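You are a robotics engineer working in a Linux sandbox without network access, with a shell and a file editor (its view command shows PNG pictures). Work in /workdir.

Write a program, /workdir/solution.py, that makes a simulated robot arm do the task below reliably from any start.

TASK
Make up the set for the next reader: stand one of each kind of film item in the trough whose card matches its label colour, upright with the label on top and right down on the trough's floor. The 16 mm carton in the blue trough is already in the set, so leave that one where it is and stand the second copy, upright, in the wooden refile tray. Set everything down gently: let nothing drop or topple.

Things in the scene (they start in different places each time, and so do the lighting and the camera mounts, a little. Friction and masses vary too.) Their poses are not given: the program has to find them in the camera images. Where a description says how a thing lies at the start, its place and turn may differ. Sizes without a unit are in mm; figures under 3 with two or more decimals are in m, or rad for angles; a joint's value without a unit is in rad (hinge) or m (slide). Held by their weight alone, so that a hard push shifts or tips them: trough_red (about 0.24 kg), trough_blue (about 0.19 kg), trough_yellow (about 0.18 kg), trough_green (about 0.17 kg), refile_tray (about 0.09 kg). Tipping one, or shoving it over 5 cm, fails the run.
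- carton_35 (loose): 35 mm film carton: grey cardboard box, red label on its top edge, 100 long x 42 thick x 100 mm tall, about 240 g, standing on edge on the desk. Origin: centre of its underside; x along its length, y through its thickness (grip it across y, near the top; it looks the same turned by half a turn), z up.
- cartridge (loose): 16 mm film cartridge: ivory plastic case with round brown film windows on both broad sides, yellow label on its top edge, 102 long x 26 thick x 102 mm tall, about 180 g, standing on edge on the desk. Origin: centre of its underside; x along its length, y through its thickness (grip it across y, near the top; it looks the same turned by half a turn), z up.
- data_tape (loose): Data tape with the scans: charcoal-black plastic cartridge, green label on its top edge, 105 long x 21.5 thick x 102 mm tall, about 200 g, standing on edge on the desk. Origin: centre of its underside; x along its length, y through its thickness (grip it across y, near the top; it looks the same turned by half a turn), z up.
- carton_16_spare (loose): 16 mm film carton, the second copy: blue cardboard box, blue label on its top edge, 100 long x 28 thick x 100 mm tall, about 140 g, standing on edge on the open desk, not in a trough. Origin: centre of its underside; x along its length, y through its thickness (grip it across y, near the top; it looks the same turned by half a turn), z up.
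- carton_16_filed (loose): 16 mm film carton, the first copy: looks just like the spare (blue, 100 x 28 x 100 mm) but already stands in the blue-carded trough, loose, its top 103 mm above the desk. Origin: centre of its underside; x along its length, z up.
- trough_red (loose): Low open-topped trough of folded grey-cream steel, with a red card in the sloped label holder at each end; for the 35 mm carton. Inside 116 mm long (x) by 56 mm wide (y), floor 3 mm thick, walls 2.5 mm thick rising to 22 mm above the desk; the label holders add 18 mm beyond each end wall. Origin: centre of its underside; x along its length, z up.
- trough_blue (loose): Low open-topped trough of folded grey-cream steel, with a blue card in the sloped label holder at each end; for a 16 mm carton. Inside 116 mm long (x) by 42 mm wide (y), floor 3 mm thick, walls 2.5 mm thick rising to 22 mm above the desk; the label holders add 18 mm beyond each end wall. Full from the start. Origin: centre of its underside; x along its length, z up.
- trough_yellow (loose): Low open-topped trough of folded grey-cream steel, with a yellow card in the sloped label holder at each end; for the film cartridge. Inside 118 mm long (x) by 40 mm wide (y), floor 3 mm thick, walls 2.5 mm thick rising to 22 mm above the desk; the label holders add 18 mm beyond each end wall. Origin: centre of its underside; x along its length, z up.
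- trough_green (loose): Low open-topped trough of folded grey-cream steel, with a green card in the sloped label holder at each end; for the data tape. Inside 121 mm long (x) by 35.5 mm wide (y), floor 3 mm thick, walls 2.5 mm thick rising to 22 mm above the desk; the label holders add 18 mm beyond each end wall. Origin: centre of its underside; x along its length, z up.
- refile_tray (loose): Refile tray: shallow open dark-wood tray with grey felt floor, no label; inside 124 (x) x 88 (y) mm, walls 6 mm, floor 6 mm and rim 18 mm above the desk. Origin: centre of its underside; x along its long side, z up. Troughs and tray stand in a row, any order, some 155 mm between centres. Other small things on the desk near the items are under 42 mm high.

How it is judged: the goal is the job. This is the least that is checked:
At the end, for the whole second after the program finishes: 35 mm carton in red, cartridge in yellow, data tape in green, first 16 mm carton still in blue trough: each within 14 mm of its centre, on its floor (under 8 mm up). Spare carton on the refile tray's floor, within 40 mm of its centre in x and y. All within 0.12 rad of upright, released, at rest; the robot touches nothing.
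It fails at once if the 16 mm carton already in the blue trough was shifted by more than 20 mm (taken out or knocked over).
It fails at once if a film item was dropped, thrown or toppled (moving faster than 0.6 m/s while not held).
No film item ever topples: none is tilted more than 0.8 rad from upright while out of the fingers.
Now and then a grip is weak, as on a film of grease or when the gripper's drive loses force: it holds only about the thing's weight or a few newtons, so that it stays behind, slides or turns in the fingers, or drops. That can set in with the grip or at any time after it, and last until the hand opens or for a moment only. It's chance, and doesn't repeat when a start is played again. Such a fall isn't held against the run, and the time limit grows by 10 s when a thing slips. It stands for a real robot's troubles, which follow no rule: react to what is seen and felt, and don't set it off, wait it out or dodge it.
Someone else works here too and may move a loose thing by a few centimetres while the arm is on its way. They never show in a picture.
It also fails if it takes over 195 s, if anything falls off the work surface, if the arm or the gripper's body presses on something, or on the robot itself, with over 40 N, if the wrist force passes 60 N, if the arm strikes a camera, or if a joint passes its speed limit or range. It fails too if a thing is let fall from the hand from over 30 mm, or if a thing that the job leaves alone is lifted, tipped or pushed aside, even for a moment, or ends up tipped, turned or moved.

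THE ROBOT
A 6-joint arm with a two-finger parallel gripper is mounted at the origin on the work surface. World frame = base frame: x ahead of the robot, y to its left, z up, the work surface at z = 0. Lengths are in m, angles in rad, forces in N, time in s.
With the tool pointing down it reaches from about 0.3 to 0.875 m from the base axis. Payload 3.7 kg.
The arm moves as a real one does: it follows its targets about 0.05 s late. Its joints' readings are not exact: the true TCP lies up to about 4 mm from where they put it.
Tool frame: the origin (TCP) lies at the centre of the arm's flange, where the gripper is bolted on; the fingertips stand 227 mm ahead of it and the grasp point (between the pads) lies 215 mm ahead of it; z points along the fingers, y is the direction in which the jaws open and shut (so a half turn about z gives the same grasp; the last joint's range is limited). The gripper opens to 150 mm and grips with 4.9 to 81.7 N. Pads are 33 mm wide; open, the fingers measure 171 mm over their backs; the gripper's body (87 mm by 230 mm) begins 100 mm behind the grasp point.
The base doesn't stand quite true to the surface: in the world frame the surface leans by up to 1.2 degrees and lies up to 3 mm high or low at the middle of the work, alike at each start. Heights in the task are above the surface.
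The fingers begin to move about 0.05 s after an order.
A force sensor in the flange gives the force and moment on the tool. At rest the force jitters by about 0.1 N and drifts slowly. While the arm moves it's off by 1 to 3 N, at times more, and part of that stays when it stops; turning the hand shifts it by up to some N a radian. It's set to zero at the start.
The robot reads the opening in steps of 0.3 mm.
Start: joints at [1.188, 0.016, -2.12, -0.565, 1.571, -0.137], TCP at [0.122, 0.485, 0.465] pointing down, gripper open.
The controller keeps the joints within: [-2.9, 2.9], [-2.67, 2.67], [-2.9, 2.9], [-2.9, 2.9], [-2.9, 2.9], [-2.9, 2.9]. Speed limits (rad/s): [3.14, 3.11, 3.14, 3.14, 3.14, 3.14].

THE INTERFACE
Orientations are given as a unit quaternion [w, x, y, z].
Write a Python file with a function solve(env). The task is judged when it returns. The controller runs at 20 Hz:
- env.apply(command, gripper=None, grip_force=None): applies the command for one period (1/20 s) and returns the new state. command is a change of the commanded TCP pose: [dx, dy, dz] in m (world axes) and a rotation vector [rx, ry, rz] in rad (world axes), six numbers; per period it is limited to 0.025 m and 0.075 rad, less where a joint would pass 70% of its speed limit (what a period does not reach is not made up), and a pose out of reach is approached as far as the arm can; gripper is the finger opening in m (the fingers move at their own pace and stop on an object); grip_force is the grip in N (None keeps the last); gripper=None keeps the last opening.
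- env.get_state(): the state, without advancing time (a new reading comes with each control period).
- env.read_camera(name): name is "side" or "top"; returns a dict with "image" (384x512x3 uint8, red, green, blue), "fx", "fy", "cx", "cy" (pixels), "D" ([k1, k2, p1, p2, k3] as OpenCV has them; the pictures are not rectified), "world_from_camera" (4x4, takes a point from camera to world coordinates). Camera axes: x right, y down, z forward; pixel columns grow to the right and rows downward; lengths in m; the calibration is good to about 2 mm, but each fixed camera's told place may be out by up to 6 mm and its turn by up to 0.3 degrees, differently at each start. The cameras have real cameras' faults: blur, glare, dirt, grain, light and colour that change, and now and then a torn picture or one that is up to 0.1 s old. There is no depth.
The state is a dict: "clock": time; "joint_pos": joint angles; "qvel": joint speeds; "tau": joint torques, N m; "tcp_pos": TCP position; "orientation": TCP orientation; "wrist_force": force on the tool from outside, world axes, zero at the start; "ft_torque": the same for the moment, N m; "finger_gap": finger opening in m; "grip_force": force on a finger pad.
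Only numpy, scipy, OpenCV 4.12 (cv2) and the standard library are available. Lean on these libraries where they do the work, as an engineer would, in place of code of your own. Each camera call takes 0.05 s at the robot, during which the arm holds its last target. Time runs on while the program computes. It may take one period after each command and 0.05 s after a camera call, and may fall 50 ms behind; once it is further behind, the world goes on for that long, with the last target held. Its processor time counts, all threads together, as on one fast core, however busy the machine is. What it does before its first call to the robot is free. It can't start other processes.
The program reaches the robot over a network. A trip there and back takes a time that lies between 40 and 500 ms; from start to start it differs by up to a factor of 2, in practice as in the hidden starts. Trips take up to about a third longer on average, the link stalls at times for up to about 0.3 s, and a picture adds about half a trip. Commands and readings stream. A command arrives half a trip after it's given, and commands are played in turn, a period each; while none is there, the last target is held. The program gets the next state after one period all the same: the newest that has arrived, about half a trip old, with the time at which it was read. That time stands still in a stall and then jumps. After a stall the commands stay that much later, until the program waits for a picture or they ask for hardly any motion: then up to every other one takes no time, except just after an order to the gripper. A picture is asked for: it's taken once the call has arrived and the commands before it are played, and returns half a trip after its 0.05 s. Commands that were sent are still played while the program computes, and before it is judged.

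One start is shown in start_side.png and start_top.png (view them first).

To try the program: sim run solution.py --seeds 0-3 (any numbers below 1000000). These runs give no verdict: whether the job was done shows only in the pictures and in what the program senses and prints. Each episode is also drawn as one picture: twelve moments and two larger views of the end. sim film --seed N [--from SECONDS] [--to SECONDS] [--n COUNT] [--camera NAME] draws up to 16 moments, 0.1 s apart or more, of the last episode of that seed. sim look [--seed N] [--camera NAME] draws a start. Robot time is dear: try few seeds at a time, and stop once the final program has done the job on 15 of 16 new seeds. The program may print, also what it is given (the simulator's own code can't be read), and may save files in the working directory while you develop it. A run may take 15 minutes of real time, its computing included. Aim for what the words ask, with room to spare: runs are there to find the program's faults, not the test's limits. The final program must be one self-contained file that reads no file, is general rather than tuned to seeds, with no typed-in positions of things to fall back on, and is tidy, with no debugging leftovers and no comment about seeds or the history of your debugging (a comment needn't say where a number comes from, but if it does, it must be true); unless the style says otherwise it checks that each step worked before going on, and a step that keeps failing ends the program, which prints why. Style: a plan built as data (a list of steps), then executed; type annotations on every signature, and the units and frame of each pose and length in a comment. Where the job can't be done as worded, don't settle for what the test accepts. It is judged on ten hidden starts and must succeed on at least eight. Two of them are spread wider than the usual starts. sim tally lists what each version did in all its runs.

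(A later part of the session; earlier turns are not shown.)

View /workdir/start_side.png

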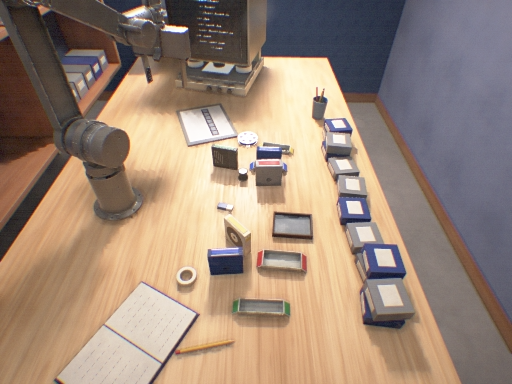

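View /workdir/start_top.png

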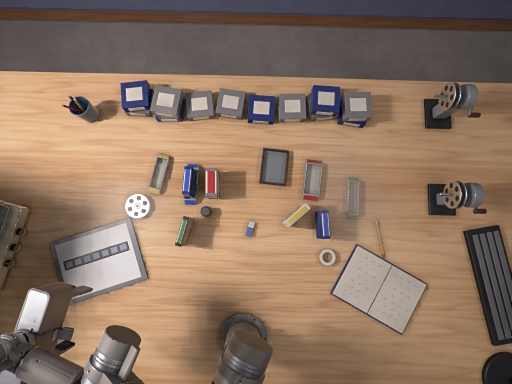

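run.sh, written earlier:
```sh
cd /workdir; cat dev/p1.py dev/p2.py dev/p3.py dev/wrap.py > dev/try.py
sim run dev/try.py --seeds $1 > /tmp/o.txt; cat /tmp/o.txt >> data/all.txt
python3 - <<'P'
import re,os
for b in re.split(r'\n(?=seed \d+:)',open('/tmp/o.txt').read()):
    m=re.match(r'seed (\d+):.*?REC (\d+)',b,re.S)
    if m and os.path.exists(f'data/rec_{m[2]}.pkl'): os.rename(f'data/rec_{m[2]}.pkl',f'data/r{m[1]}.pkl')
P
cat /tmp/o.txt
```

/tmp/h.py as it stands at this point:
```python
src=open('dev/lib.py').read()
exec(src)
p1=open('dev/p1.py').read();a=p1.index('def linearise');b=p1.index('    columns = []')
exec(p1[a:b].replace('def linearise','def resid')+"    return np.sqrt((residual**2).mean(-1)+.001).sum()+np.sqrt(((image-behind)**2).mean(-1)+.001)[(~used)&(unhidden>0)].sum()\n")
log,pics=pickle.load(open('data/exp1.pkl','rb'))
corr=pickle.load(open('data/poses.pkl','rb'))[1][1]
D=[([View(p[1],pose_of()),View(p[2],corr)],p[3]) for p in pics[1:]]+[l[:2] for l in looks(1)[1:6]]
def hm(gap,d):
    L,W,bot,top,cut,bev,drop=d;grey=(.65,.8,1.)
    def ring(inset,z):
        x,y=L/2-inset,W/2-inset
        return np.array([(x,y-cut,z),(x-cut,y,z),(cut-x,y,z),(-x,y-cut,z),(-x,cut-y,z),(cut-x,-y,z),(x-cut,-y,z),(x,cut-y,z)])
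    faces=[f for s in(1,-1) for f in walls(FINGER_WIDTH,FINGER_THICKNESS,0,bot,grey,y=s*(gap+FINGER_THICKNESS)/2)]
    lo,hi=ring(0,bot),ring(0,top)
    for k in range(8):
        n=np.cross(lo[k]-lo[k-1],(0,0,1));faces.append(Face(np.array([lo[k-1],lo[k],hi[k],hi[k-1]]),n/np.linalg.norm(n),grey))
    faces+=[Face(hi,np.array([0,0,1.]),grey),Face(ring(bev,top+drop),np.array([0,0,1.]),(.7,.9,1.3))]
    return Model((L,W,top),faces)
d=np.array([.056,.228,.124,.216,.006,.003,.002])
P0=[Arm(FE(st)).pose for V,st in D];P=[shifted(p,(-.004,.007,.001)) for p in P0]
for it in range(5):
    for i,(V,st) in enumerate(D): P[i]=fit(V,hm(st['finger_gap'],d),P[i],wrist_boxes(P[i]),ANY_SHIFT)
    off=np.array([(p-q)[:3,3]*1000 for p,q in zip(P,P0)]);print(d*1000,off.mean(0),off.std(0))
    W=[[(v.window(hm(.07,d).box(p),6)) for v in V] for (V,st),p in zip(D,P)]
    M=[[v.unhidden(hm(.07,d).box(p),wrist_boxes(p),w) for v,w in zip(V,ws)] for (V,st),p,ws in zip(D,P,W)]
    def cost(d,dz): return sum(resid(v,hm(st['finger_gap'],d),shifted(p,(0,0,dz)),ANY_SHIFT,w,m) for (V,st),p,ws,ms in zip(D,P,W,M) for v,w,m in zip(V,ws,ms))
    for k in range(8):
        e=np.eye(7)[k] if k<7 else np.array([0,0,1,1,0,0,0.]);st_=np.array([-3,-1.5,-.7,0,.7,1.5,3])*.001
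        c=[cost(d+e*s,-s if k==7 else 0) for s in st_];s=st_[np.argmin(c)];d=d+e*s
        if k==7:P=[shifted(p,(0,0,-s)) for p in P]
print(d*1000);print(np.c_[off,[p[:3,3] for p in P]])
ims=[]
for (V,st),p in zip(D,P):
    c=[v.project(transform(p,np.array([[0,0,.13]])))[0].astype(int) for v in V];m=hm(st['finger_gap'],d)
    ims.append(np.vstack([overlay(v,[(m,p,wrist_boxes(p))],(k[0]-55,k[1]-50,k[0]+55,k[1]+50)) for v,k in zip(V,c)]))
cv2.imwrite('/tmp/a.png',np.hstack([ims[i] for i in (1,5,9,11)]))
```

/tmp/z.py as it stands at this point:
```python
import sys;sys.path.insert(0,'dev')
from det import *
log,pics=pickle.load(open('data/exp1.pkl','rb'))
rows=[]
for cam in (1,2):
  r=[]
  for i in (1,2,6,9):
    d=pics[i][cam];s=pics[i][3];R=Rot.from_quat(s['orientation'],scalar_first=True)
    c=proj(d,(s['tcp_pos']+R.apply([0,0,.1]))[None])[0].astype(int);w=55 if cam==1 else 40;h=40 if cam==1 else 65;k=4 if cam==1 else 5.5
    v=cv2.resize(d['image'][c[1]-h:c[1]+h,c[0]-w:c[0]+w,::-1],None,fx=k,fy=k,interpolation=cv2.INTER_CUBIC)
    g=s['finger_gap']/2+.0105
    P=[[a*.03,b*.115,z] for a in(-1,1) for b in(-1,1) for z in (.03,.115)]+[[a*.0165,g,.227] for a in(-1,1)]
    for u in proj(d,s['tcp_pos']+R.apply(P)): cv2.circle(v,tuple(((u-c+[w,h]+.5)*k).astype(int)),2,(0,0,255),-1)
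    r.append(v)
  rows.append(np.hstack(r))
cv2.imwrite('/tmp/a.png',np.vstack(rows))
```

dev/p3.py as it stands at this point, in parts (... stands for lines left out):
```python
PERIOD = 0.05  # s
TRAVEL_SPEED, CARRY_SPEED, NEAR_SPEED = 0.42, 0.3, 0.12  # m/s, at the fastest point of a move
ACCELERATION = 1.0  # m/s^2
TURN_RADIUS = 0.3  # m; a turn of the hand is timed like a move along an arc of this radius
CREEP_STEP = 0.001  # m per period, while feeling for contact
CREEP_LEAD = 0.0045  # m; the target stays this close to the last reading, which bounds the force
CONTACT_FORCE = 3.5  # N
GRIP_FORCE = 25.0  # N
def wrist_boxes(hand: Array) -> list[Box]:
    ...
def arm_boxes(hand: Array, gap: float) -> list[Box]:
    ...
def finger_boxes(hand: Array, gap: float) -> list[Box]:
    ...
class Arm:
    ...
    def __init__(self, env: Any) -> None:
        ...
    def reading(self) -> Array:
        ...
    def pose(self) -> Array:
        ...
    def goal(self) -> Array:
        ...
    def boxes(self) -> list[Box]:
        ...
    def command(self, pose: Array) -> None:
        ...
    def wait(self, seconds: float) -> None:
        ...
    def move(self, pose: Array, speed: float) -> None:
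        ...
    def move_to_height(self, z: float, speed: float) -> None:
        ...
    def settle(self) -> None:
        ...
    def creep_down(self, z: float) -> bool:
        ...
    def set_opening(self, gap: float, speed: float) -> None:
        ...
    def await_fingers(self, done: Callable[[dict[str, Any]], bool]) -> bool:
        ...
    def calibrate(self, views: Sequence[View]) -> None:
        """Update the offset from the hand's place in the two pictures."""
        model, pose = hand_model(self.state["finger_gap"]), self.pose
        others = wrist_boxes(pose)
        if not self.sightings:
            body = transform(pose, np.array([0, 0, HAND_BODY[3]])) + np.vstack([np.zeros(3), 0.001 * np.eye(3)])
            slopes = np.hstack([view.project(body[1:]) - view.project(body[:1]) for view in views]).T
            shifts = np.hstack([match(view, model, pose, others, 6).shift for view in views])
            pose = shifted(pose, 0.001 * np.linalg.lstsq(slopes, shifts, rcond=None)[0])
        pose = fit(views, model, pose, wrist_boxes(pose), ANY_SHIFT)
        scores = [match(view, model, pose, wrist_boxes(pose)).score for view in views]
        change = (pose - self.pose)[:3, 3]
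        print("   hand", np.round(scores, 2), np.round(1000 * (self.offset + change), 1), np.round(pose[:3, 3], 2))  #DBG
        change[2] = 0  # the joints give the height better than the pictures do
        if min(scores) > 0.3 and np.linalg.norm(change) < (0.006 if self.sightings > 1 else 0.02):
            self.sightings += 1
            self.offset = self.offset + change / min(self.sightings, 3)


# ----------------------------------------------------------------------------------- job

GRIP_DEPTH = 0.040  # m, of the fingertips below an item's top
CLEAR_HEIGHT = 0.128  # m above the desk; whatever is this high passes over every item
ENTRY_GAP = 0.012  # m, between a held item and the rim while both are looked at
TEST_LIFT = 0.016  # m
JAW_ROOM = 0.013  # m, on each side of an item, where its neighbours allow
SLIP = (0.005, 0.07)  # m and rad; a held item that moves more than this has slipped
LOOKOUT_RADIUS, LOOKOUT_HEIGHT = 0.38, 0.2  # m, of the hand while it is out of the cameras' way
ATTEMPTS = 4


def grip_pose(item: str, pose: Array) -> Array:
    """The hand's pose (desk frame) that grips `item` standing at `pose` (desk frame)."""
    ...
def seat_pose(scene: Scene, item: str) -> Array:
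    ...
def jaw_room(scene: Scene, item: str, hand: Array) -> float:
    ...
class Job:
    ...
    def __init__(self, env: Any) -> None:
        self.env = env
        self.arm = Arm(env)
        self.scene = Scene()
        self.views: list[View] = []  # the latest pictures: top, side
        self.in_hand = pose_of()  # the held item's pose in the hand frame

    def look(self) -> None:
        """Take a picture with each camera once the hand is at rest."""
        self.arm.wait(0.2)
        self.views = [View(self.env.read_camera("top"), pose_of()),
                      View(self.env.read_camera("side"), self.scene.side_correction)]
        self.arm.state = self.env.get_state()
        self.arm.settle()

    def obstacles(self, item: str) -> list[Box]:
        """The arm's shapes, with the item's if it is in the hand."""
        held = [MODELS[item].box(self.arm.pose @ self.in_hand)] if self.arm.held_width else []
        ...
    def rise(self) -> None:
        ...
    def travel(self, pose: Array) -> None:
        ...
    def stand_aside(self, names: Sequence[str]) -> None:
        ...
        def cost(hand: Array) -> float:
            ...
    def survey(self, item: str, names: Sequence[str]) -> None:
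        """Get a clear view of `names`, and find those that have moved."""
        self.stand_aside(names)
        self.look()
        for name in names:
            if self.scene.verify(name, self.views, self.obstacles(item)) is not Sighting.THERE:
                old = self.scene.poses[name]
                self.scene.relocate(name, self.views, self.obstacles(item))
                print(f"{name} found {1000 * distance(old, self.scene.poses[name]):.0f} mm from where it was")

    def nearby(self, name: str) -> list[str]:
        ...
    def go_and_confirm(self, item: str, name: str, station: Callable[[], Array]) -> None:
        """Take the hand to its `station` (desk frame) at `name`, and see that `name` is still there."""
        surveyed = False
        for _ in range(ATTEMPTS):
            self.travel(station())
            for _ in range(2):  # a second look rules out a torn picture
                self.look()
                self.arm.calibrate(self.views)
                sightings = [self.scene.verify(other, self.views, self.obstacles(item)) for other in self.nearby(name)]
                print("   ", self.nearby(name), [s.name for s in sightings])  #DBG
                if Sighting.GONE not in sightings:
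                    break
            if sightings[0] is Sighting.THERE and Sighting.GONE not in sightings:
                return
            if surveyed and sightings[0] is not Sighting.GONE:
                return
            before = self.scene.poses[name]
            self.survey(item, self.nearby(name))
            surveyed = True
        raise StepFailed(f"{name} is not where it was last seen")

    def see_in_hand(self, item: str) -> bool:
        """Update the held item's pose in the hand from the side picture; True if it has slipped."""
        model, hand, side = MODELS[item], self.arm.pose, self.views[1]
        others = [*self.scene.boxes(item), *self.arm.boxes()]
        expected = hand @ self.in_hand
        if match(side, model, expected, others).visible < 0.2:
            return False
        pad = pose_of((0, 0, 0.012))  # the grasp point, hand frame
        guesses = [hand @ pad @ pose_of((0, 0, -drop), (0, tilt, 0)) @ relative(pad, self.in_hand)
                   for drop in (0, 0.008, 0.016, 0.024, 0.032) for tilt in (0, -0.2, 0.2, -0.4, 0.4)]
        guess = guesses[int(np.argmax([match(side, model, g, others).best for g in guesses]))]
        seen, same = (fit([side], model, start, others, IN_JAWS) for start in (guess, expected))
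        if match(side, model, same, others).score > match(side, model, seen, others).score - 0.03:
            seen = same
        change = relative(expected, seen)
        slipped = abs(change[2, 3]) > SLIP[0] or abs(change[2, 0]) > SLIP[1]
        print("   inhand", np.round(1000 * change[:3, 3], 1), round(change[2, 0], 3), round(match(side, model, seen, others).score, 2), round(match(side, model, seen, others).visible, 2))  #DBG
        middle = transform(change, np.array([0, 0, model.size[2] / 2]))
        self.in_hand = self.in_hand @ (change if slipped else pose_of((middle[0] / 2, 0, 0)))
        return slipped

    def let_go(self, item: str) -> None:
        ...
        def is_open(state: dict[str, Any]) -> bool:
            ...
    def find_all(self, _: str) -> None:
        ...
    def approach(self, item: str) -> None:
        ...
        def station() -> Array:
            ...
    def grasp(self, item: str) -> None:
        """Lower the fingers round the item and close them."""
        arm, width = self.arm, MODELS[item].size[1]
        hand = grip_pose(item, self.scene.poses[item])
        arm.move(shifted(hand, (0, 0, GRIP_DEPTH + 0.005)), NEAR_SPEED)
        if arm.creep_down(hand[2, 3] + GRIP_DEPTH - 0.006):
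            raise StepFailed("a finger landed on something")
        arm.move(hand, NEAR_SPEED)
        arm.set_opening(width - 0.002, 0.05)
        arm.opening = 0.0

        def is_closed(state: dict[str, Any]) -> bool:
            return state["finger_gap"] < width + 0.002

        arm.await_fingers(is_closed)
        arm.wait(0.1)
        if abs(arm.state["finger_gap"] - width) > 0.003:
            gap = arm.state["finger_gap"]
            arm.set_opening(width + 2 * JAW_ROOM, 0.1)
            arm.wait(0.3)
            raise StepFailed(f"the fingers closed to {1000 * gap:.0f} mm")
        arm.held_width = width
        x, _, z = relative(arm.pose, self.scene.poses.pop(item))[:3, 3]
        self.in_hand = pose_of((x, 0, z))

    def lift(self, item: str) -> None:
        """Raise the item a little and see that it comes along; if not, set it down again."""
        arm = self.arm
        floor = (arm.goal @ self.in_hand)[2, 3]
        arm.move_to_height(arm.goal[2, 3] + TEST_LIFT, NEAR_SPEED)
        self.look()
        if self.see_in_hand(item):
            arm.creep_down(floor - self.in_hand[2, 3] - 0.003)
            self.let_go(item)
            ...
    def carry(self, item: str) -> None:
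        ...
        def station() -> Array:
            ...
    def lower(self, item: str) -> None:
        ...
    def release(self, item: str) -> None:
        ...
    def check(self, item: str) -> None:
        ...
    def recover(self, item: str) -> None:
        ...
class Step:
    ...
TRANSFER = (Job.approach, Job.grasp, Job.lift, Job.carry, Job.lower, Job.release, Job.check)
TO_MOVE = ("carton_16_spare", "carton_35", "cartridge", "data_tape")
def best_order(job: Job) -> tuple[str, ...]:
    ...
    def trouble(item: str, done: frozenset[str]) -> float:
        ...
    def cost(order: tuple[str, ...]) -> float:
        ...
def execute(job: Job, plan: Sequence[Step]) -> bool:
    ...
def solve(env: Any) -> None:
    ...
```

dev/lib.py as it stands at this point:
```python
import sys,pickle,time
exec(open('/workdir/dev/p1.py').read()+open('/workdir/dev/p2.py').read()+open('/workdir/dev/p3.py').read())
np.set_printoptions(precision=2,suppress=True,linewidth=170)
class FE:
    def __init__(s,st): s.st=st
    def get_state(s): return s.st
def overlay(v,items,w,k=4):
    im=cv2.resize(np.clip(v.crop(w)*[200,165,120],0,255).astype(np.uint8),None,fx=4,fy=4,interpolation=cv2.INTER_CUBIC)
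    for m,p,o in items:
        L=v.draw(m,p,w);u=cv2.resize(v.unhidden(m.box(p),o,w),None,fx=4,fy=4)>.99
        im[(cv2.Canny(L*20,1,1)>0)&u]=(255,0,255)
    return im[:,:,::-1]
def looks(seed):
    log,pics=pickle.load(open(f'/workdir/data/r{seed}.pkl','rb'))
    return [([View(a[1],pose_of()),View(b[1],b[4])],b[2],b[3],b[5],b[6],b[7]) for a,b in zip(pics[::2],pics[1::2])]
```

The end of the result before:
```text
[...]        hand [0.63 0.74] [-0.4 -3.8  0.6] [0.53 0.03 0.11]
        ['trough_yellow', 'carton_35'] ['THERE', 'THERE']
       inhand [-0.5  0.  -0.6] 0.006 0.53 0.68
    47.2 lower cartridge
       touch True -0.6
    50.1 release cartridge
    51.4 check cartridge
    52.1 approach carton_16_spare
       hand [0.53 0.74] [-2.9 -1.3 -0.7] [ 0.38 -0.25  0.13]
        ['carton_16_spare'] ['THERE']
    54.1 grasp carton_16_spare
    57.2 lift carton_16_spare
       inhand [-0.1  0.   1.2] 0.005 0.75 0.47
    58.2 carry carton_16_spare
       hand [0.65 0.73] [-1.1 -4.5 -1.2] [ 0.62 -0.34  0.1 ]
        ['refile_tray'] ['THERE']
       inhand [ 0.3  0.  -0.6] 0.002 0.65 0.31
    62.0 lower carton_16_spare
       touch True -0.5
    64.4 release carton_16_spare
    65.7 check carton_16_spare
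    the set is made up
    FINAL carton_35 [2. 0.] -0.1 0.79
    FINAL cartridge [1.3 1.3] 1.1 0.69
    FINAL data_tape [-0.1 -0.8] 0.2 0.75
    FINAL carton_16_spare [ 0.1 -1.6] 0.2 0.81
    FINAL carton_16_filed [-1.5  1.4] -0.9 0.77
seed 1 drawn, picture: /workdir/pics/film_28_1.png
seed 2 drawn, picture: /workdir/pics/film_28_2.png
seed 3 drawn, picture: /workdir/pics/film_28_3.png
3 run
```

```bash
cd /workdir; cat > /tmp/v.py <<'E'
exec(open('dev/lib.py').read())
ims=[]
for seed in (1,2):
  for V,st,poses,off,ih,hw in looks(seed):
    if hw==0.0215:
        a=Arm(FE(st));a.offset=off;p=a.pose@ih;m=MODELS['data_tape'];c=V[1].project(m.box(p).corners()).mean(0).astype(int);w=(c[0]-40,c[1]-45,c[0]+40,c[1]+45)
        ims.append(np.vstack([overlay(V[1],[],w),overlay(V[1],[(m,p,a.boxes())],w)]))
cv2.imwrite('/tmp/a.png',np.hstack(ims[:5]+ims[-1:]))
log,pics=pickle.load(open('data/r1.pkl','rb'))
for c,g,s in log:
    if 41.5<s['clock']<44.6: print(round(s['clock'],2),round(Arm(FE(s)).pose[2,3]*1000,1),s['wrist_force'],s['ft_torque'])
E
python3 /tmp/v.py
```

View /tmp/a.png

```text
41.67 109.4 [-6.62  1.09 -1.63] [-0.04  0.04 -0.02]
41.72 109.4 [-6.61  0.9  -1.6 ] [-0.04  0.03 -0.02]
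41.76 109.4 [-6.54  0.81 -1.55] [-0.03  0.04 -0.02]
41.81 109.4 [-6.92  0.93 -1.82] [-0.02  0.05 -0.04]
41.87 109.7 [-6.95  0.43 -1.34] [-0.02  0.07 -0.03]
41.92 108.8 [-6.83  1.41 -0.23] [-0.04  0.03 -0.01]
41.97 106.0 [-6.39  0.46 -0.37] [-0.05  0.02 -0.03]
42.02 101.7 [-7.25  1.28 -1.54] [-0.02  0.05 -0.02]
42.07 97.1 [-6.79 -0.15 -1.76] [-0.04  0.04 -0.04]
42.12 92.9 [-6.24 -0.1  -2.29] [-0.03  0.04 -0.03]
42.17 89.9 [-6.93  0.26 -2.24] [-0.03  0.04 -0.03]
42.22 88.6 [-7.16  0.81 -2.47] [-0.03  0.05 -0.04]
42.27 88.7 [-6.8   0.67 -1.06] [-0.06 -0.01 -0.03]
42.32 88.8 [-6.7   0.8  -1.44] [-0.04  0.03 -0.03]
42.36 88.9 [-6.66  0.84 -1.59] [-0.03  0.04 -0.02]
42.42 89.2 [-7.06  1.06 -1.84] [-0.03  0.04 -0.01]
42.47 89.6 [-6.7   0.99 -1.78] [-0.03  0.05 -0.02]
42.52 89.6 [-6.37  1.01 -2.  ] [-0.04  0.03 -0.03]
42.56 89.1 [-6.94  1.16 -2.09] [-0.04  0.04 -0.02]
42.62 87.7 [-7.    1.35 -1.83] [-0.04  0.06 -0.02]
42.67 86.3 [-6.75  1.06 -2.33] [-0.03  0.05 -0.03]
42.72 85.4 [-6.82  0.73 -2.53] [-0.02  0.07 -0.02]
42.76 85.2 [-6.92  0.2  -2.51] [-0.02  0.06 -0.03]
42.82 85.3 [-6.96  0.43 -2.19] [-0.03  0.07 -0.04]
42.87 84.9 [-7.52  0.23 -2.52] [-0.03  0.05 -0.04]
42.92 83.9 [-7.01  1.04 -1.97] [-0.03  0.04 -0.02]
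42.97 82.5 [-6.28  0.48 -2.33] [-0.02  0.04 -0.02]
43.02 81.3 [-7.17  0.63 -2.02] [-0.04  0.04 -0.03]
43.07 80.7 [-6.97  0.46 -1.95] [-0.02  0.06 -0.03]
43.12 80.6 [-7.18  0.82 -1.73] [-0.04  0.05 -0.03]
43.17 80.2 [-7.09  1.2  -1.09] [-0.04  0.03 -0.02]
43.22 79.4 [-7.23  1.35 -1.78] [-0.04  0.04 -0.02]
43.26 78.4 [-6.97  0.95 -2.03] [-0.04  0.05 -0.02]
43.32 76.9 [-6.82  0.87 -2.22] [-0.04  0.04 -0.03]
43.36 76.2 [-6.68  0.87 -1.97] [-0.02  0.05 -0.03]
43.42 75.8 [-6.35  0.7  -1.85] [-0.02  0.04 -0.02]
43.47 75.4 [-6.13  0.8  -1.83] [-0.03  0.04 -0.02]
43.52 74.7 [-6.2   0.62 -1.68] [-0.04  0.03 -0.02]
43.57 73.6 [-6.44  0.62 -2.04] [-0.03  0.05 -0.02]
43.62 72.4 [-6.6   0.78 -2.24] [-0.02  0.05 -0.03]
43.67 71.5 [-6.3   0.28 -2.47] [-0.03  0.06 -0.04]
43.72 71.0 [-6.22  0.38 -2.18] [-0.02  0.06 -0.03]
43.77 70.6 [-6.28  0.26 -1.86] [-0.03  0.05 -0.04]
43.82 69.9 [-6.31  0.79  0.32] [ 0.03  0.15 -0.01]
43.87 69.7 [-8.28  1.04  6.56] [0.17 0.16 0.  ]
43.92 69.6 [-9.07  0.91 10.4 ] [0.2 0.2 0. ]
43.97 69.5 [-9.77  1.46 11.77] [0.24 0.25 0.01]
44.02 69.4 [-9.93  1.63 12.39] [0.26 0.27 0.01]
44.06 69.4 [-9.91  1.54 13.43] [0.3  0.27 0.02]
44.12 69.4 [-7.88  0.88  9.42] [ 0.07 -0.22 -0.02]
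44.17 69.5 [-5.33  0.08  4.55] [-0.26 -0.69 -0.05]
44.22 69.7 [-6.07  0.24  1.9 ] [-0.16 -0.37 -0.05]
44.27 69.8 [-6.57  0.57  0.98] [-0.15 -0.3  -0.05]
44.32 69.5 [-6.48  0.77 -0.9 ] [-0.01  0.07 -0.03]
44.37 69.4 [-6.55  0.79 -0.55] [-0.02  0.06 -0.03]
44.42 69.4 [-6.78  0.94 -0.35] [-0.03  0.05 -0.03]
44.47 69.3 [-6.68  1.02 -0.24] [-0.03  0.05 -0.03]
44.52 69.3 [-6.58  0.8  -0.41] [-0.03  0.05 -0.03]
44.57 69.3 [-6.28  0.6  -0.45] [-0.03  0.05 -0.03]
```

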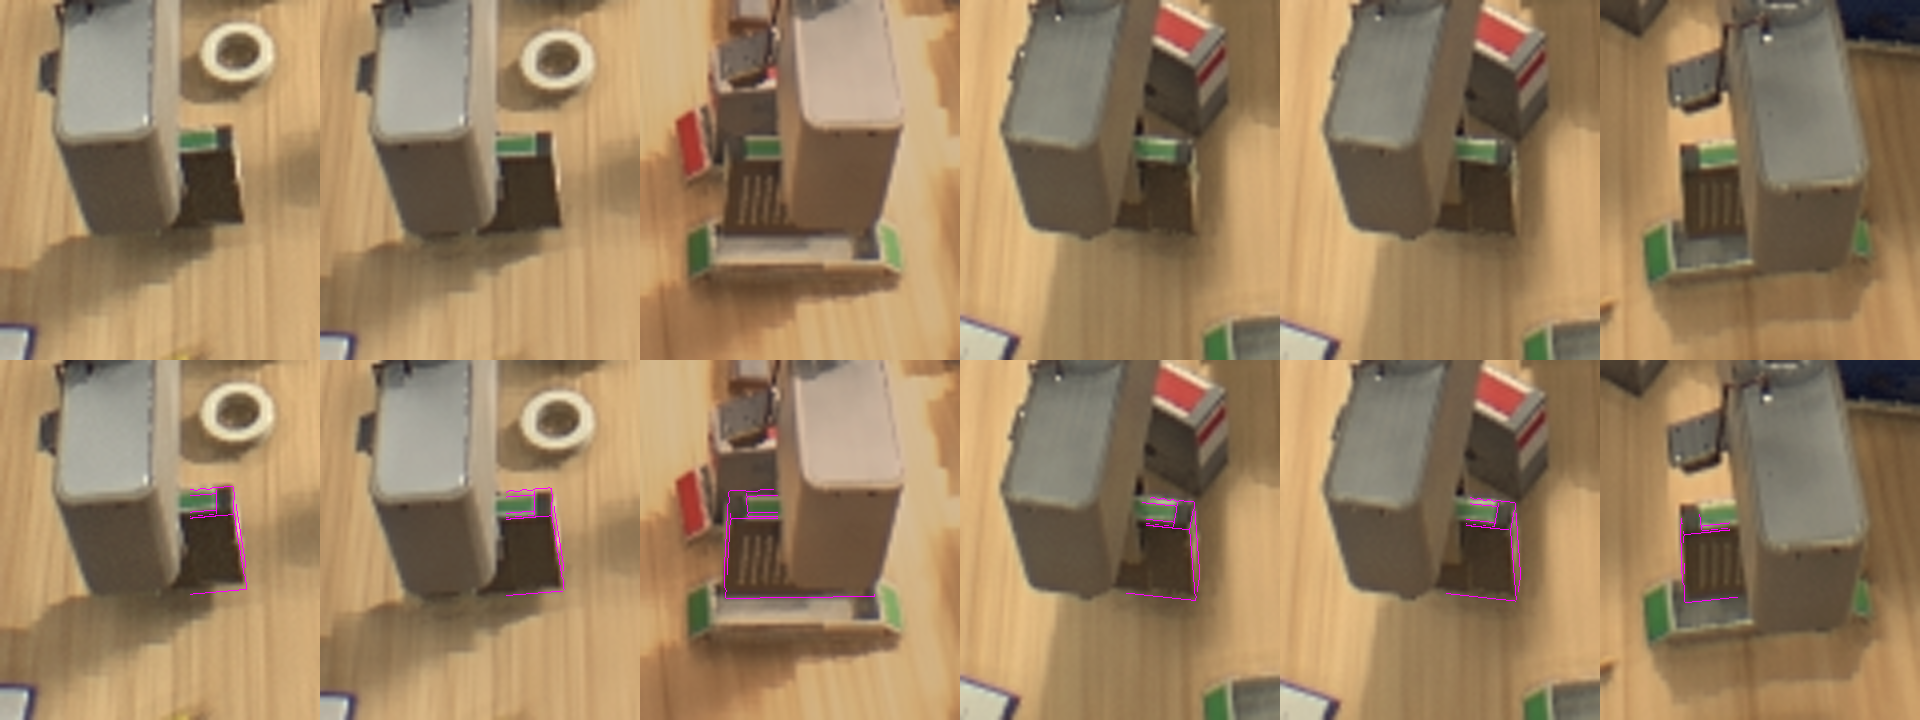

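```bash
cd /workdir; python3 - <<'E'
s=open('dev/p3.py').read()
s=s.replace("change / min(self.sightings, 3)","change / min(self.sightings, 1.7)")
s=s.replace("TEST_LIFT = 0.016","TEST_LIFT = 0.02")
s=s.replace("SLIP = (0.005, 0.07)","SLIP = (0.007, 0.07)")
s=s.replace("slipped = abs(change[2, 3]) > SLIP[0]","slipped = -change[2, 3] > SLIP[0]")
s=s.replace('''        x, _, z = relative(arm.pose, self.scene.poses.pop(item))[:3, 3]
        self.in_hand = pose_of((x, 0, z))
''','''        x, _, z = relative(arm.pose, self.scene.poses.pop(item))[:3, 3]
        self.in_hand = pose_of((x, 0, z))
        self.look(top=False)
        # The item still stands on the desk, now centred in the jaws, so it shows where they are.
        model, expected = MODELS[item], arm.pose @ self.in_hand
        others = [*self.scene.boxes(), *arm.boxes()]
        if match(self.views[1], model, expected, others).visible > 0.2:
            x, y, _ = relative(expected, fit(self.views[1:], model, expected, others, ON_DESK[:2]))[:3, 3]
            print("   closed", round(1000 * x, 1), round(1000 * y, 1))  #DBG
            self.in_hand = shifted(self.in_hand, (x, 0, 0))
            arm.offset = arm.offset + np.clip(y, -0.004, 0.004) * expected[:3, 1]
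''')
s=s.replace('''    def look(self) -> None:
        """Take a picture with each camera once the hand is at rest."""
        self.arm.wait(0.2)
        self.views = [View(self.env.read_camera("top"), pose_of()),
                      View(self.env.read_camera("side"), self.scene.side_correction)]
''','''    def look(self, top: bool = True) -> None:
        """Take new pictures once the hand is at rest; only the side one unless `top`."""
        self.arm.wait(0.2)
        self.views = [View(self.env.read_camera("top"), pose_of()) if top else self.views[0],
                      View(self.env.read_camera("side"), self.scene.side_correction)]
''')
s=s.replace('''        self.look()
        if self.see_in_hand''','''        self.look(top=False)
        if self.see_in_hand''')
open('dev/p3.py','w').write(s)
s=open('dev/lib.py').read()
a=s.index('    return [([View')
s=s[:a]+'''    out=[]
    for b in pics:
        if b[0]=='top': a=b
        else: out.append(([View(a[1],pose_of()),View(b[1],b[4])],b[2],b[3],b[5],b[6],b[7]))
    return out
'''
open('dev/lib.py','w').write(s)
E
bash dev/run.sh 4-9 | grep -vE '^\s+[0-9.]+ (grasp|lift|carry|lower|release|check) |REC|THERE.\]$'
```

```text
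seed 4: ran (75.52 s, 5.07 s of it while the program computed)
  peaks (forces smoothed over 0.04 s; joint_speed as a share of its limit): {'wrist_N': 20.51, 'joint_speed': 0.35}
  printed:
    0.0 find_all 
    0.6 approach carton_35
       hand [0.59 0.53] [-5.7  1.3  1.5] [0.4  0.14 0.13]
       closed -0.7 -0.1
       inhand [ 0.1 -0.   1. ] -0.008 0.52 0.66
       hand [0.58 0.65] [-5.9 -6.3  3.3] [0.58 0.12 0.11]
       inhand [0.4 0.  0.5] -0.004 0.44 0.68
       touch True -0.4
    18.3 approach cartridge
       hand [0.65 0.74] [-6.5 -0.1  1.7] [0.46 0.   0.13]
       closed -0.0 1.7
       inhand [0.4 0.  1. ] 0.006 0.65 0.64
       hand [0.54 0.6 ] [-6.1 -2.6  0.3] [ 0.69 -0.    0.11]
       inhand [-2.5  0.  -0.7] -0.025 0.59 0.68
       touch True -0.7
    32.5 approach carton_16_spare
       hand [0.57 0.62] [-7.5  1.6  0.8] [ 0.4  -0.26  0.13]
       closed 0.2 1.2
       inhand [-0.8  0.   0.9] -0.007 0.67 0.51
       hand [0.71 0.67] [-6.8 -0.4 -3.5] [ 0.63 -0.3   0.1 ]
       inhand [ 0.6 -0.  -0.5] 0.012 0.67 0.46
       touch True -0.7
    47.6 approach data_tape
       hand [0.62 0.78] [-7.1  0.4  0.6] [ 0.46 -0.17  0.13]
       closed -0.4 0.8
       inhand [0.4 0.  1.5] 0.0 0.82 0.56
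       hand [0.52 0.47] [-4.2 -7.   3.9] [0.55 0.35 0.11]
        ['trough_green'] ['GONE']
       hand [0.51 0.68] [-4.2 -7.   4.1] [0.55 0.35 0.11]
       inhand [ 1.9  0.  -1.2] -0.002 0.62 0.77
       touch True 15.9
    lower data_tape failed: the item met something 16 mm above the floor
    61.5 recover data_tape
       hand [0.46 0.68] [-4.2 -7.1  4.3] [0.55 0.35 0.11]
       inhand [ 0.2 -0.  -0.8] -0.014 0.61 0.77
       touch True 0.1
    the set is made up
    FINAL carton_35 [-1.  4.] -0.3 0.76
    FINAL cartridge [-2.5 -2.8] -0.3 0.74
    FINAL data_tape [1.9 0.7] -1.6 0.74
    FINAL carton_16_spare [-1.2 -2.2] -0.1 0.78
    FINAL carton_16_filed [-2.7  0.2] 0.4 0.82
seed 5: ran (117.47 s, 5.75 s of it while the program computed)
  peaks (forces smoothed over 0.04 s; joint_speed as a share of its limit): {'wrist_N': 19.26, 'joint_speed': 0.31}
  printed:
    0.0 find_all 
    0.5 approach carton_16_spare
       hand [0.69 0.52] [-0.  -2.3  1.1] [0.46 0.25 0.13]
       closed -0.1 2.1
       inhand [-0.3  0.   1.7] -0.011 0.67 0.71
       hand [0.66 0.66] [-1.4 -1.9 -2.3] [ 0.69 -0.01  0.1 ]
       inhand [-3.2 -0.  -0.3] -0.015 0.57 0.65
       touch True -1.0
    18.2 approach data_tape
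       hand [0.78 0.54] [-2.8 -1.2 -0.3] [ 0.51 -0.07  0.13]
        ['data_tape', 'cartridge'] ['THERE', 'HIDDEN']
       closed -1.3 -0.3
       inhand [0.1 0.  4.9] -0.012 0.68 0.59
       hand [0.8  0.66] [-4.4 -0.5 -0. ] [ 0.64 -0.22  0.11]
       inhand [-2.2  0.   2. ] -0.021 0.51 0.55
       touch True -0.5
    31.7 approach carton_35
       hand [0.75 0.53] [-3.1  1.   2. ] [ 0.45 -0.19  0.13]
       closed -0.6 2.3
       inhand [ 0.6  0.  -0.1] 0.003 0.6 0.54
       hand [0.77 0.75] [-4.4  2.3  0. ] [ 0.52 -0.38  0.11]
       touch True -0.2
    47.1 approach cartridge
       hand [0.68 0.47] [-2.4 -1.6  1.7] [0.54 0.02 0.13]
       closed -0.2 -0.7
       inhand [-1.4  0.   0.5] -0.026 0.63 0.65
       hand [0.69 0.48] [-1.3 -3.7  1.6] [0.6  0.27 0.11]
        ['trough_yellow'] ['GONE']
       hand [0.73 0.49] [-0.9 -3.3  1. ] [0.6  0.27 0.11]
        ['trough_yellow'] ['GONE']
       hand [0.79 0.51] [-0.8 -3.3  1. ] [0.6  0.27 0.11]
        ['trough_yellow'] ['GONE']
       hand [0.76 0.51] [-0.3 -2.9 -0.2] [0.6  0.27 0.11]
        ['trough_yellow'] ['GONE']
       hand [0.74 0.5 ] [-0.5 -3.2  0.1] [0.6  0.27 0.11]
        ['trough_yellow'] ['GONE']
       hand [0.75 0.51] [-0.2 -3.2  0.7] [0.6  0.27 0.11]
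        ['trough_yellow'] ['GONE']
       hand [0.74 0.49] [-1.  -3.8  1.3] [0.6  0.27 0.11]
        ['trough_yellow'] ['GONE']
       hand [0.7 0.5] [-0.2 -3.   0.5] [0.6  0.27 0.11]
        ['trough_yellow'] ['GONE']
    carry cartridge failed: trough_yellow is not where it was last seen
    79.9 recover cartridge
       hand [0.76 0.51] [-0.4 -3.1 -0. ] [0.6  0.27 0.11]
        ['trough_yellow'] ['GONE']
       hand [0.77 0.44] [ 0.3 -3.  -0.3] [0.6  0.27 0.11]
        ['trough_yellow'] ['GONE']
       hand [0.76 0.42] [ 0.1 -3.1 -0.9] [0.6  0.27 0.11]
        ['trough_yellow'] ['GONE']
       hand [0.75 0.5 ] [-0.2 -3.2  1. ] [0.6  0.27 0.11]
        ['trough_yellow'] ['GONE']
       hand [0.76 0.51] [-0.5 -3.3  0.8] [0.6  0.27 0.11]
        ['trough_yellow'] ['GONE']
       hand [0.77 0.34] [ 0.3 -2.9 -0.6] [0.6  0.27 0.11]
        ['trough_yellow'] ['GONE']
       hand [0.75 0.5 ] [-0.5 -3.4  0.2] [0.6  0.27 0.11]
        ['trough_yellow'] ['GONE']
       hand [0.73 0.56] [-0.3 -3.2  1.2] [0.6  0.27 0.11]
        ['trough_yellow'] ['GONE']
    carry cartridge failed: trough_yellow is not where it was last seen
    106.2 recover cartridge
       hand [0.76 0.59] [-0.6 -3.4  1. ] [0.6  0.27 0.11]
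       inhand [-2.4 -0.  -0.9] -0.032 0.6 0.76
       touch True 0.0
    the set is made up
    FINAL carton_35 [-0.1  2. ] 0.1 0.85
    FINAL cartridge [-3.7  2.3] 3.7 0.71
    FINAL data_tape [0.5 1.2] 0.1 0.72
    FINAL carton_16_spare [ 0.5 -3.8] -0.5 0.76
    FINAL carton_16_filed [ 3.7 -0.9] 1.9 0.8
seed 6: ran (71.49 s, 4.59 s of it while the program computed)
  peaks (forces smoothed over 0.04 s; joint_speed as a share of its limit): {'wrist_N': 16.7, 'joint_speed': 0.33}
  printed:
    0.0 find_all 
    0.6 approach carton_16_spare
       hand [0.3  0.36] [-3.5 -3.8  2.9] [0.38 0.25 0.13]
       closed 0.6 1.7
       inhand [0.3 0.  1.4] 0.001 0.61 0.69
       hand [0.52 0.4 ] [-4.2 -1.3  0.7] [ 0.58 -0.08  0.1 ]
       inhand [0.7 0.  1.2] 0.002 0.63 0.6
       touch False -5.5
    19.4 approach data_tape
       hand [0.62 0.74] [-4.5  0.5 -2.9] [ 0.37 -0.25  0.13]
       closed -0.4 -0.3
       inhand [ 0.1 -0.   2.1] 0.003 0.82 0.48
       hand [0.42 0.72] [-3.3 -0.6 -0.7] [ 0.54 -0.36  0.11]
       inhand [0.3 0.  0.6] 0.015 0.64 0.42
       touch True -0.3
    34.5 approach cartridge
       hand [0.44 0.46] [-4.   0.8 -1.2] [0.54 0.04 0.13]
        ['cartridge', 'carton_35'] ['THERE', 'HIDDEN']
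       closed 0.7 -4.0
       inhand [ 0.4 -0.   2. ] 0.0 0.69 0.6
       hand [0.4  0.52] [-4.3 -7.3  5.5] [0.57 0.37 0.11]
       inhand [-1.7  0.  -0.6] -0.013 0.61 0.75
       touch True 0.1
    52.8 approach carton_35
       hand [0.54 0.47] [-3.9  4.2 -3.8] [0.55 0.15 0.12]
       closed -0.1 2.9
       inhand [0.3 0.  1.8] 0.007 0.63 0.67
       hand [0.5  0.22] [-4.4 -4.1  2.9] [0.64 0.26 0.11]
       inhand [ 0.8  0.  -1.1] 0.013 0.41 0.72
       touch True -0.2
    the set is made up
    FINAL carton_35 [-1.6 -1.3] -0.5 0.81
    FINAL cartridge [-0.3  1.5] 0.5 0.81
    FINAL data_tape [-0.5  0. ] 1.2 0.7
    FINAL carton_16_spare [0.7 0.4] 0.4 0.8
    FINAL carton_16_filed [4.  0.2] -0.6 0.81
seed 7: ran (75.23 s, 4.43 s of it while the program computed)
  peaks (forces smoothed over 0.04 s; joint_speed as a share of its limit): {'wrist_N': 19.67, 'joint_speed': 0.35}
  printed:
    0.0 find_all 
    0.6 approach carton_35
       hand [0.61 0.72] [-2.8 -1.2 -0.5] [0.45 0.27 0.13]
       closed -0.6 -6.4
       inhand [0.1 0.  1.8] 0.001 0.46 0.7
       hand [0.58 0.74] [-3.4  0.  -1.2] [ 0.52 -0.42  0.11]
       touch True -0.3
    22.5 approach cartridge
       hand [0.67 0.76] [-3.  -0.5  1.9] [ 0.4  -0.31  0.13]
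       closed -1.8 1.6
       inhand [ 0.8  0.  -0.2] 0.008 0.65 0.52
       hand [0.57 0.55] [-4.3 -4.9  1.7] [0.64 0.25 0.11]
       inhand [ 2.   0.  -1.8] 0.016 0.53 0.75
       touch True -0.5
    39.1 approach carton_16_spare
       hand [0.63 0.72] [-3.1 -1.1 -0.3] [ 0.4  -0.15  0.13]
       closed -0.3 1.7
       inhand [-0.1  0.   1. ] -0.007 0.77 0.55
       hand [0.42 0.36] [-2.5 -1.9  0. ] [0.71 0.05 0.1 ]
       inhand [-1.  0. -1.] 0.017 0.66 0.69
       touch True -0.7
    carton_16_spare found 5 mm from where it was
    57.1 approach data_tape
       hand [0.62 0.72] [-3.2 -1.1 -0.1] [0.44 0.05 0.13]
       closed 0.2 -0.2
       inhand [ 0.2 -0.   1.2] -0.0 0.85 0.68
       hand [0.57 0.71] [-3.3 -3.5  0.1] [0.55 0.35 0.11]
       inhand [2.  0.  0.8] 0.049 0.72 0.75
       touch True 0.3
    the set is made up
    FINAL carton_35 [1.  4.2] -0.1 0.86
    FINAL cartridge [0.8 3.3] -0.4 0.76
    FINAL data_tape [0.3 1. ] 0.7 0.8
    FINAL carton_16_spare [-0.1 -4.3] -0.3 0.8
    FINAL carton_16_filed [-2.2  4.1] -0.8 0.83
seed 8: ran (77.66 s, 4.97 s of it while the program computed)
  peaks (forces smoothed over 0.04 s; joint_speed as a share of its limit): {'wrist_N': 21.74, 'joint_speed': 0.33}; upsets: ['carton_35 was moved 16 mm at 13.4 s']
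  printed:
    0.0 find_all 
    0.5 approach cartridge
       hand [0.55 0.72] [-1.5  1.4 -1.3] [0.45 0.08 0.13]
       closed 0.5 -3.5
       inhand [ 0.3 -0.   2. ] 0.005 0.52 0.67
       hand [0.67 0.76] [-2.2 -3.6 -0.1] [ 0.6  -0.19  0.11]
       inhand [ 0.4 -0.  -0.8] 0.012 0.59 0.54
       touch True -0.6
    18.5 approach carton_35
       hand [0.54 0.8 ] [-2.3 -1.  -1.1] [ 0.45 -0.24  0.13]
        ['carton_35'] ['GONE']
       hand [0.52 0.77] [-2.4 -0.4 -1.9] [ 0.46 -0.24  0.13]
        ['carton_35'] ['GONE']
    carton_35 found 16 mm from where it was
       hand [0.53 0.81] [-2.3 -0.9 -0.6] [ 0.46 -0.23  0.13]
       closed 0.1 -1.1
       inhand [ -1.7  -0.  -21.6] -0.022 0.71 0.59
    lift carton_35 failed: the item slid in the fingers
    29.8 recover carton_35
    31.3 approach carton_35
       hand [0.55 0.81] [-2.3  0.1 -2. ] [ 0.46 -0.23  0.13]
       closed 0.3 -1.1
       inhand [ 0.8 -0.   0.4] -0.004 0.7 0.47
       hand [0.67 0.56] [-1.4 -5.9  3.6] [0.65 0.03 0.11]
       inhand [-1.1  0.   0.2] -0.004 0.62 0.65
       touch True -0.5
    45.5 approach carton_16_spare
       hand [0.68 0.73] [-1.9 -2.9  0.9] [ 0.45 -0.06  0.13]
       closed 0.2 1.5
       inhand [-0.2  0.   0.9] -0.005 0.77 0.59
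       hand [0.48 0.52] [-0.8 -6.8  2.8] [0.63 0.26 0.11]
       inhand [ 2.4 -0.   2. ] 0.03 0.76 0.71
       touch True -0.1
    59.8 approach data_tape
       hand [0.63 0.63] [ 0.2  1.  -1.3] [0.34 0.35 0.13]
       closed 0.4 2.3
       inhand [0.2 0.  1.9] 0.006 0.73 0.75
       hand [0.52 0.61] [-1.2 -3.5  1.5] [0.58 0.14 0.11]
       inhand [0.2 0.  2.2] 0.023 0.48 0.72
       touch True -1.2
    the set is made up
    FINAL carton_35 [-0.5  4.9] 0.1 0.83
    FINAL cartridge [-1.4  1.8] 0.6 0.71
    FINAL data_tape [-0.3  3.6] 1.6 0.67
    FINAL carton_16_spare [ 1.1 -0.8] 0.9 0.82
    FINAL carton_16_filed [2.6 1.9] -0.5 0.8
seed 9: ran (73.09 s, 4.74 s of it while the program computed)
  peaks (forces smoothed over 0.04 s; joint_speed as a share of its limit): {'wrist_N': 19.85, 'joint_speed': 0.32}; upsets: ['carton_35 was moved 22 mm at 19.1 s']
  printed:
    0.0 find_all 
    0.7 approach carton_16_spare
       hand [0.52 0.37] [ 6.  -0.2  1.9] [0.47 0.27 0.13]
       closed 0.3 1.2
       inhand [0.1 0.  2.4] -0.006 0.75 0.71
       hand [0.66 0.57] [ 7.7  3.3 -0.6] [0.57 0.13 0.1 ]
       inhand [-4.2  0.  -0. ] -0.001 0.67 0.68
       touch True -0.9
    18.1 approach carton_35
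       hand [0.73 0.72] [4.7 2.6 0.2] [ 0.49 -0.21  0.13]
        ['carton_35'] ['GONE']
       hand [0.72 0.72] [ 4.9  2.9 -0.1] [ 0.49 -0.21  0.13]
        ['carton_35'] ['GONE']
    carton_35 found 22 mm from where it was
       hand [0.71 0.69] [ 4.8  2.9 -0.4] [ 0.48 -0.22  0.13]
       closed -0.6 1.2
       inhand [0.3 0.  0.5] -0.003 0.79 0.46
       hand [0.63 0.69] [ 5.8  1.8 -1.2] [ 0.69 -0.01  0.11]
       inhand [-2.1 -0.  -2.6] -0.003 0.49 0.66
       touch True -0.6
    38.7 approach cartridge
       hand [0.72 0.67] [ 5.6  3.5 -0.8] [ 0.52 -0.06  0.13]
        ['cartridge', 'data_tape'] ['THERE', 'HIDDEN']
       closed -0.1 -1.2
       inhand [-1.1 -0.   1.2] -0.024 0.59 0.6
       hand [0.52 0.72] [ 5.   1.7 -0.3] [ 0.69 -0.1   0.11]
       inhand [-1.7  0.  -0.6] -0.017 0.48 0.61
       touch True -0.6
    53.2 approach data_tape
       hand [0.62 0.67] [ 6.4  3.9 -1.7] [0.51 0.   0.13]
       closed 0.1 0.6
       inhand [-0.2  0.   0.5] -0.012 0.56 0.65
       hand [0.74 0.79] [ 4.4  2.8 -1.6] [ 0.59 -0.32  0.11]
       inhand [-0.3  0.   3.2] 0.006 0.64 0.4
       touch True -0.1
    the set is made up
    FINAL carton_35 [-0.5 -1. ] -1.1 0.8
    FINAL cartridge [0.1 2.6] -0.2 0.63
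    FINAL data_tape [-0.2  1. ] 0.3 0.75
    FINAL carton_16_spare [ 0.  -4.6] 0.2 0.79
    FINAL carton_16_filed [2.8 4.1] 3.9 0.76
seed 4 drawn, picture: /workdir/pics/film_34_4.png
seed 5 drawn, picture: /workdir/pics/film_34_5.png
seed 6 drawn, picture: /workdir/pics/film_34_6.png
seed 7 drawn, picture: /workdir/pics/film_34_7.png
seed 8 drawn, picture: /workdir/pics/film_34_8.png
seed 9 drawn, picture: /workdir/pics/film_34_9.png
6 run
```

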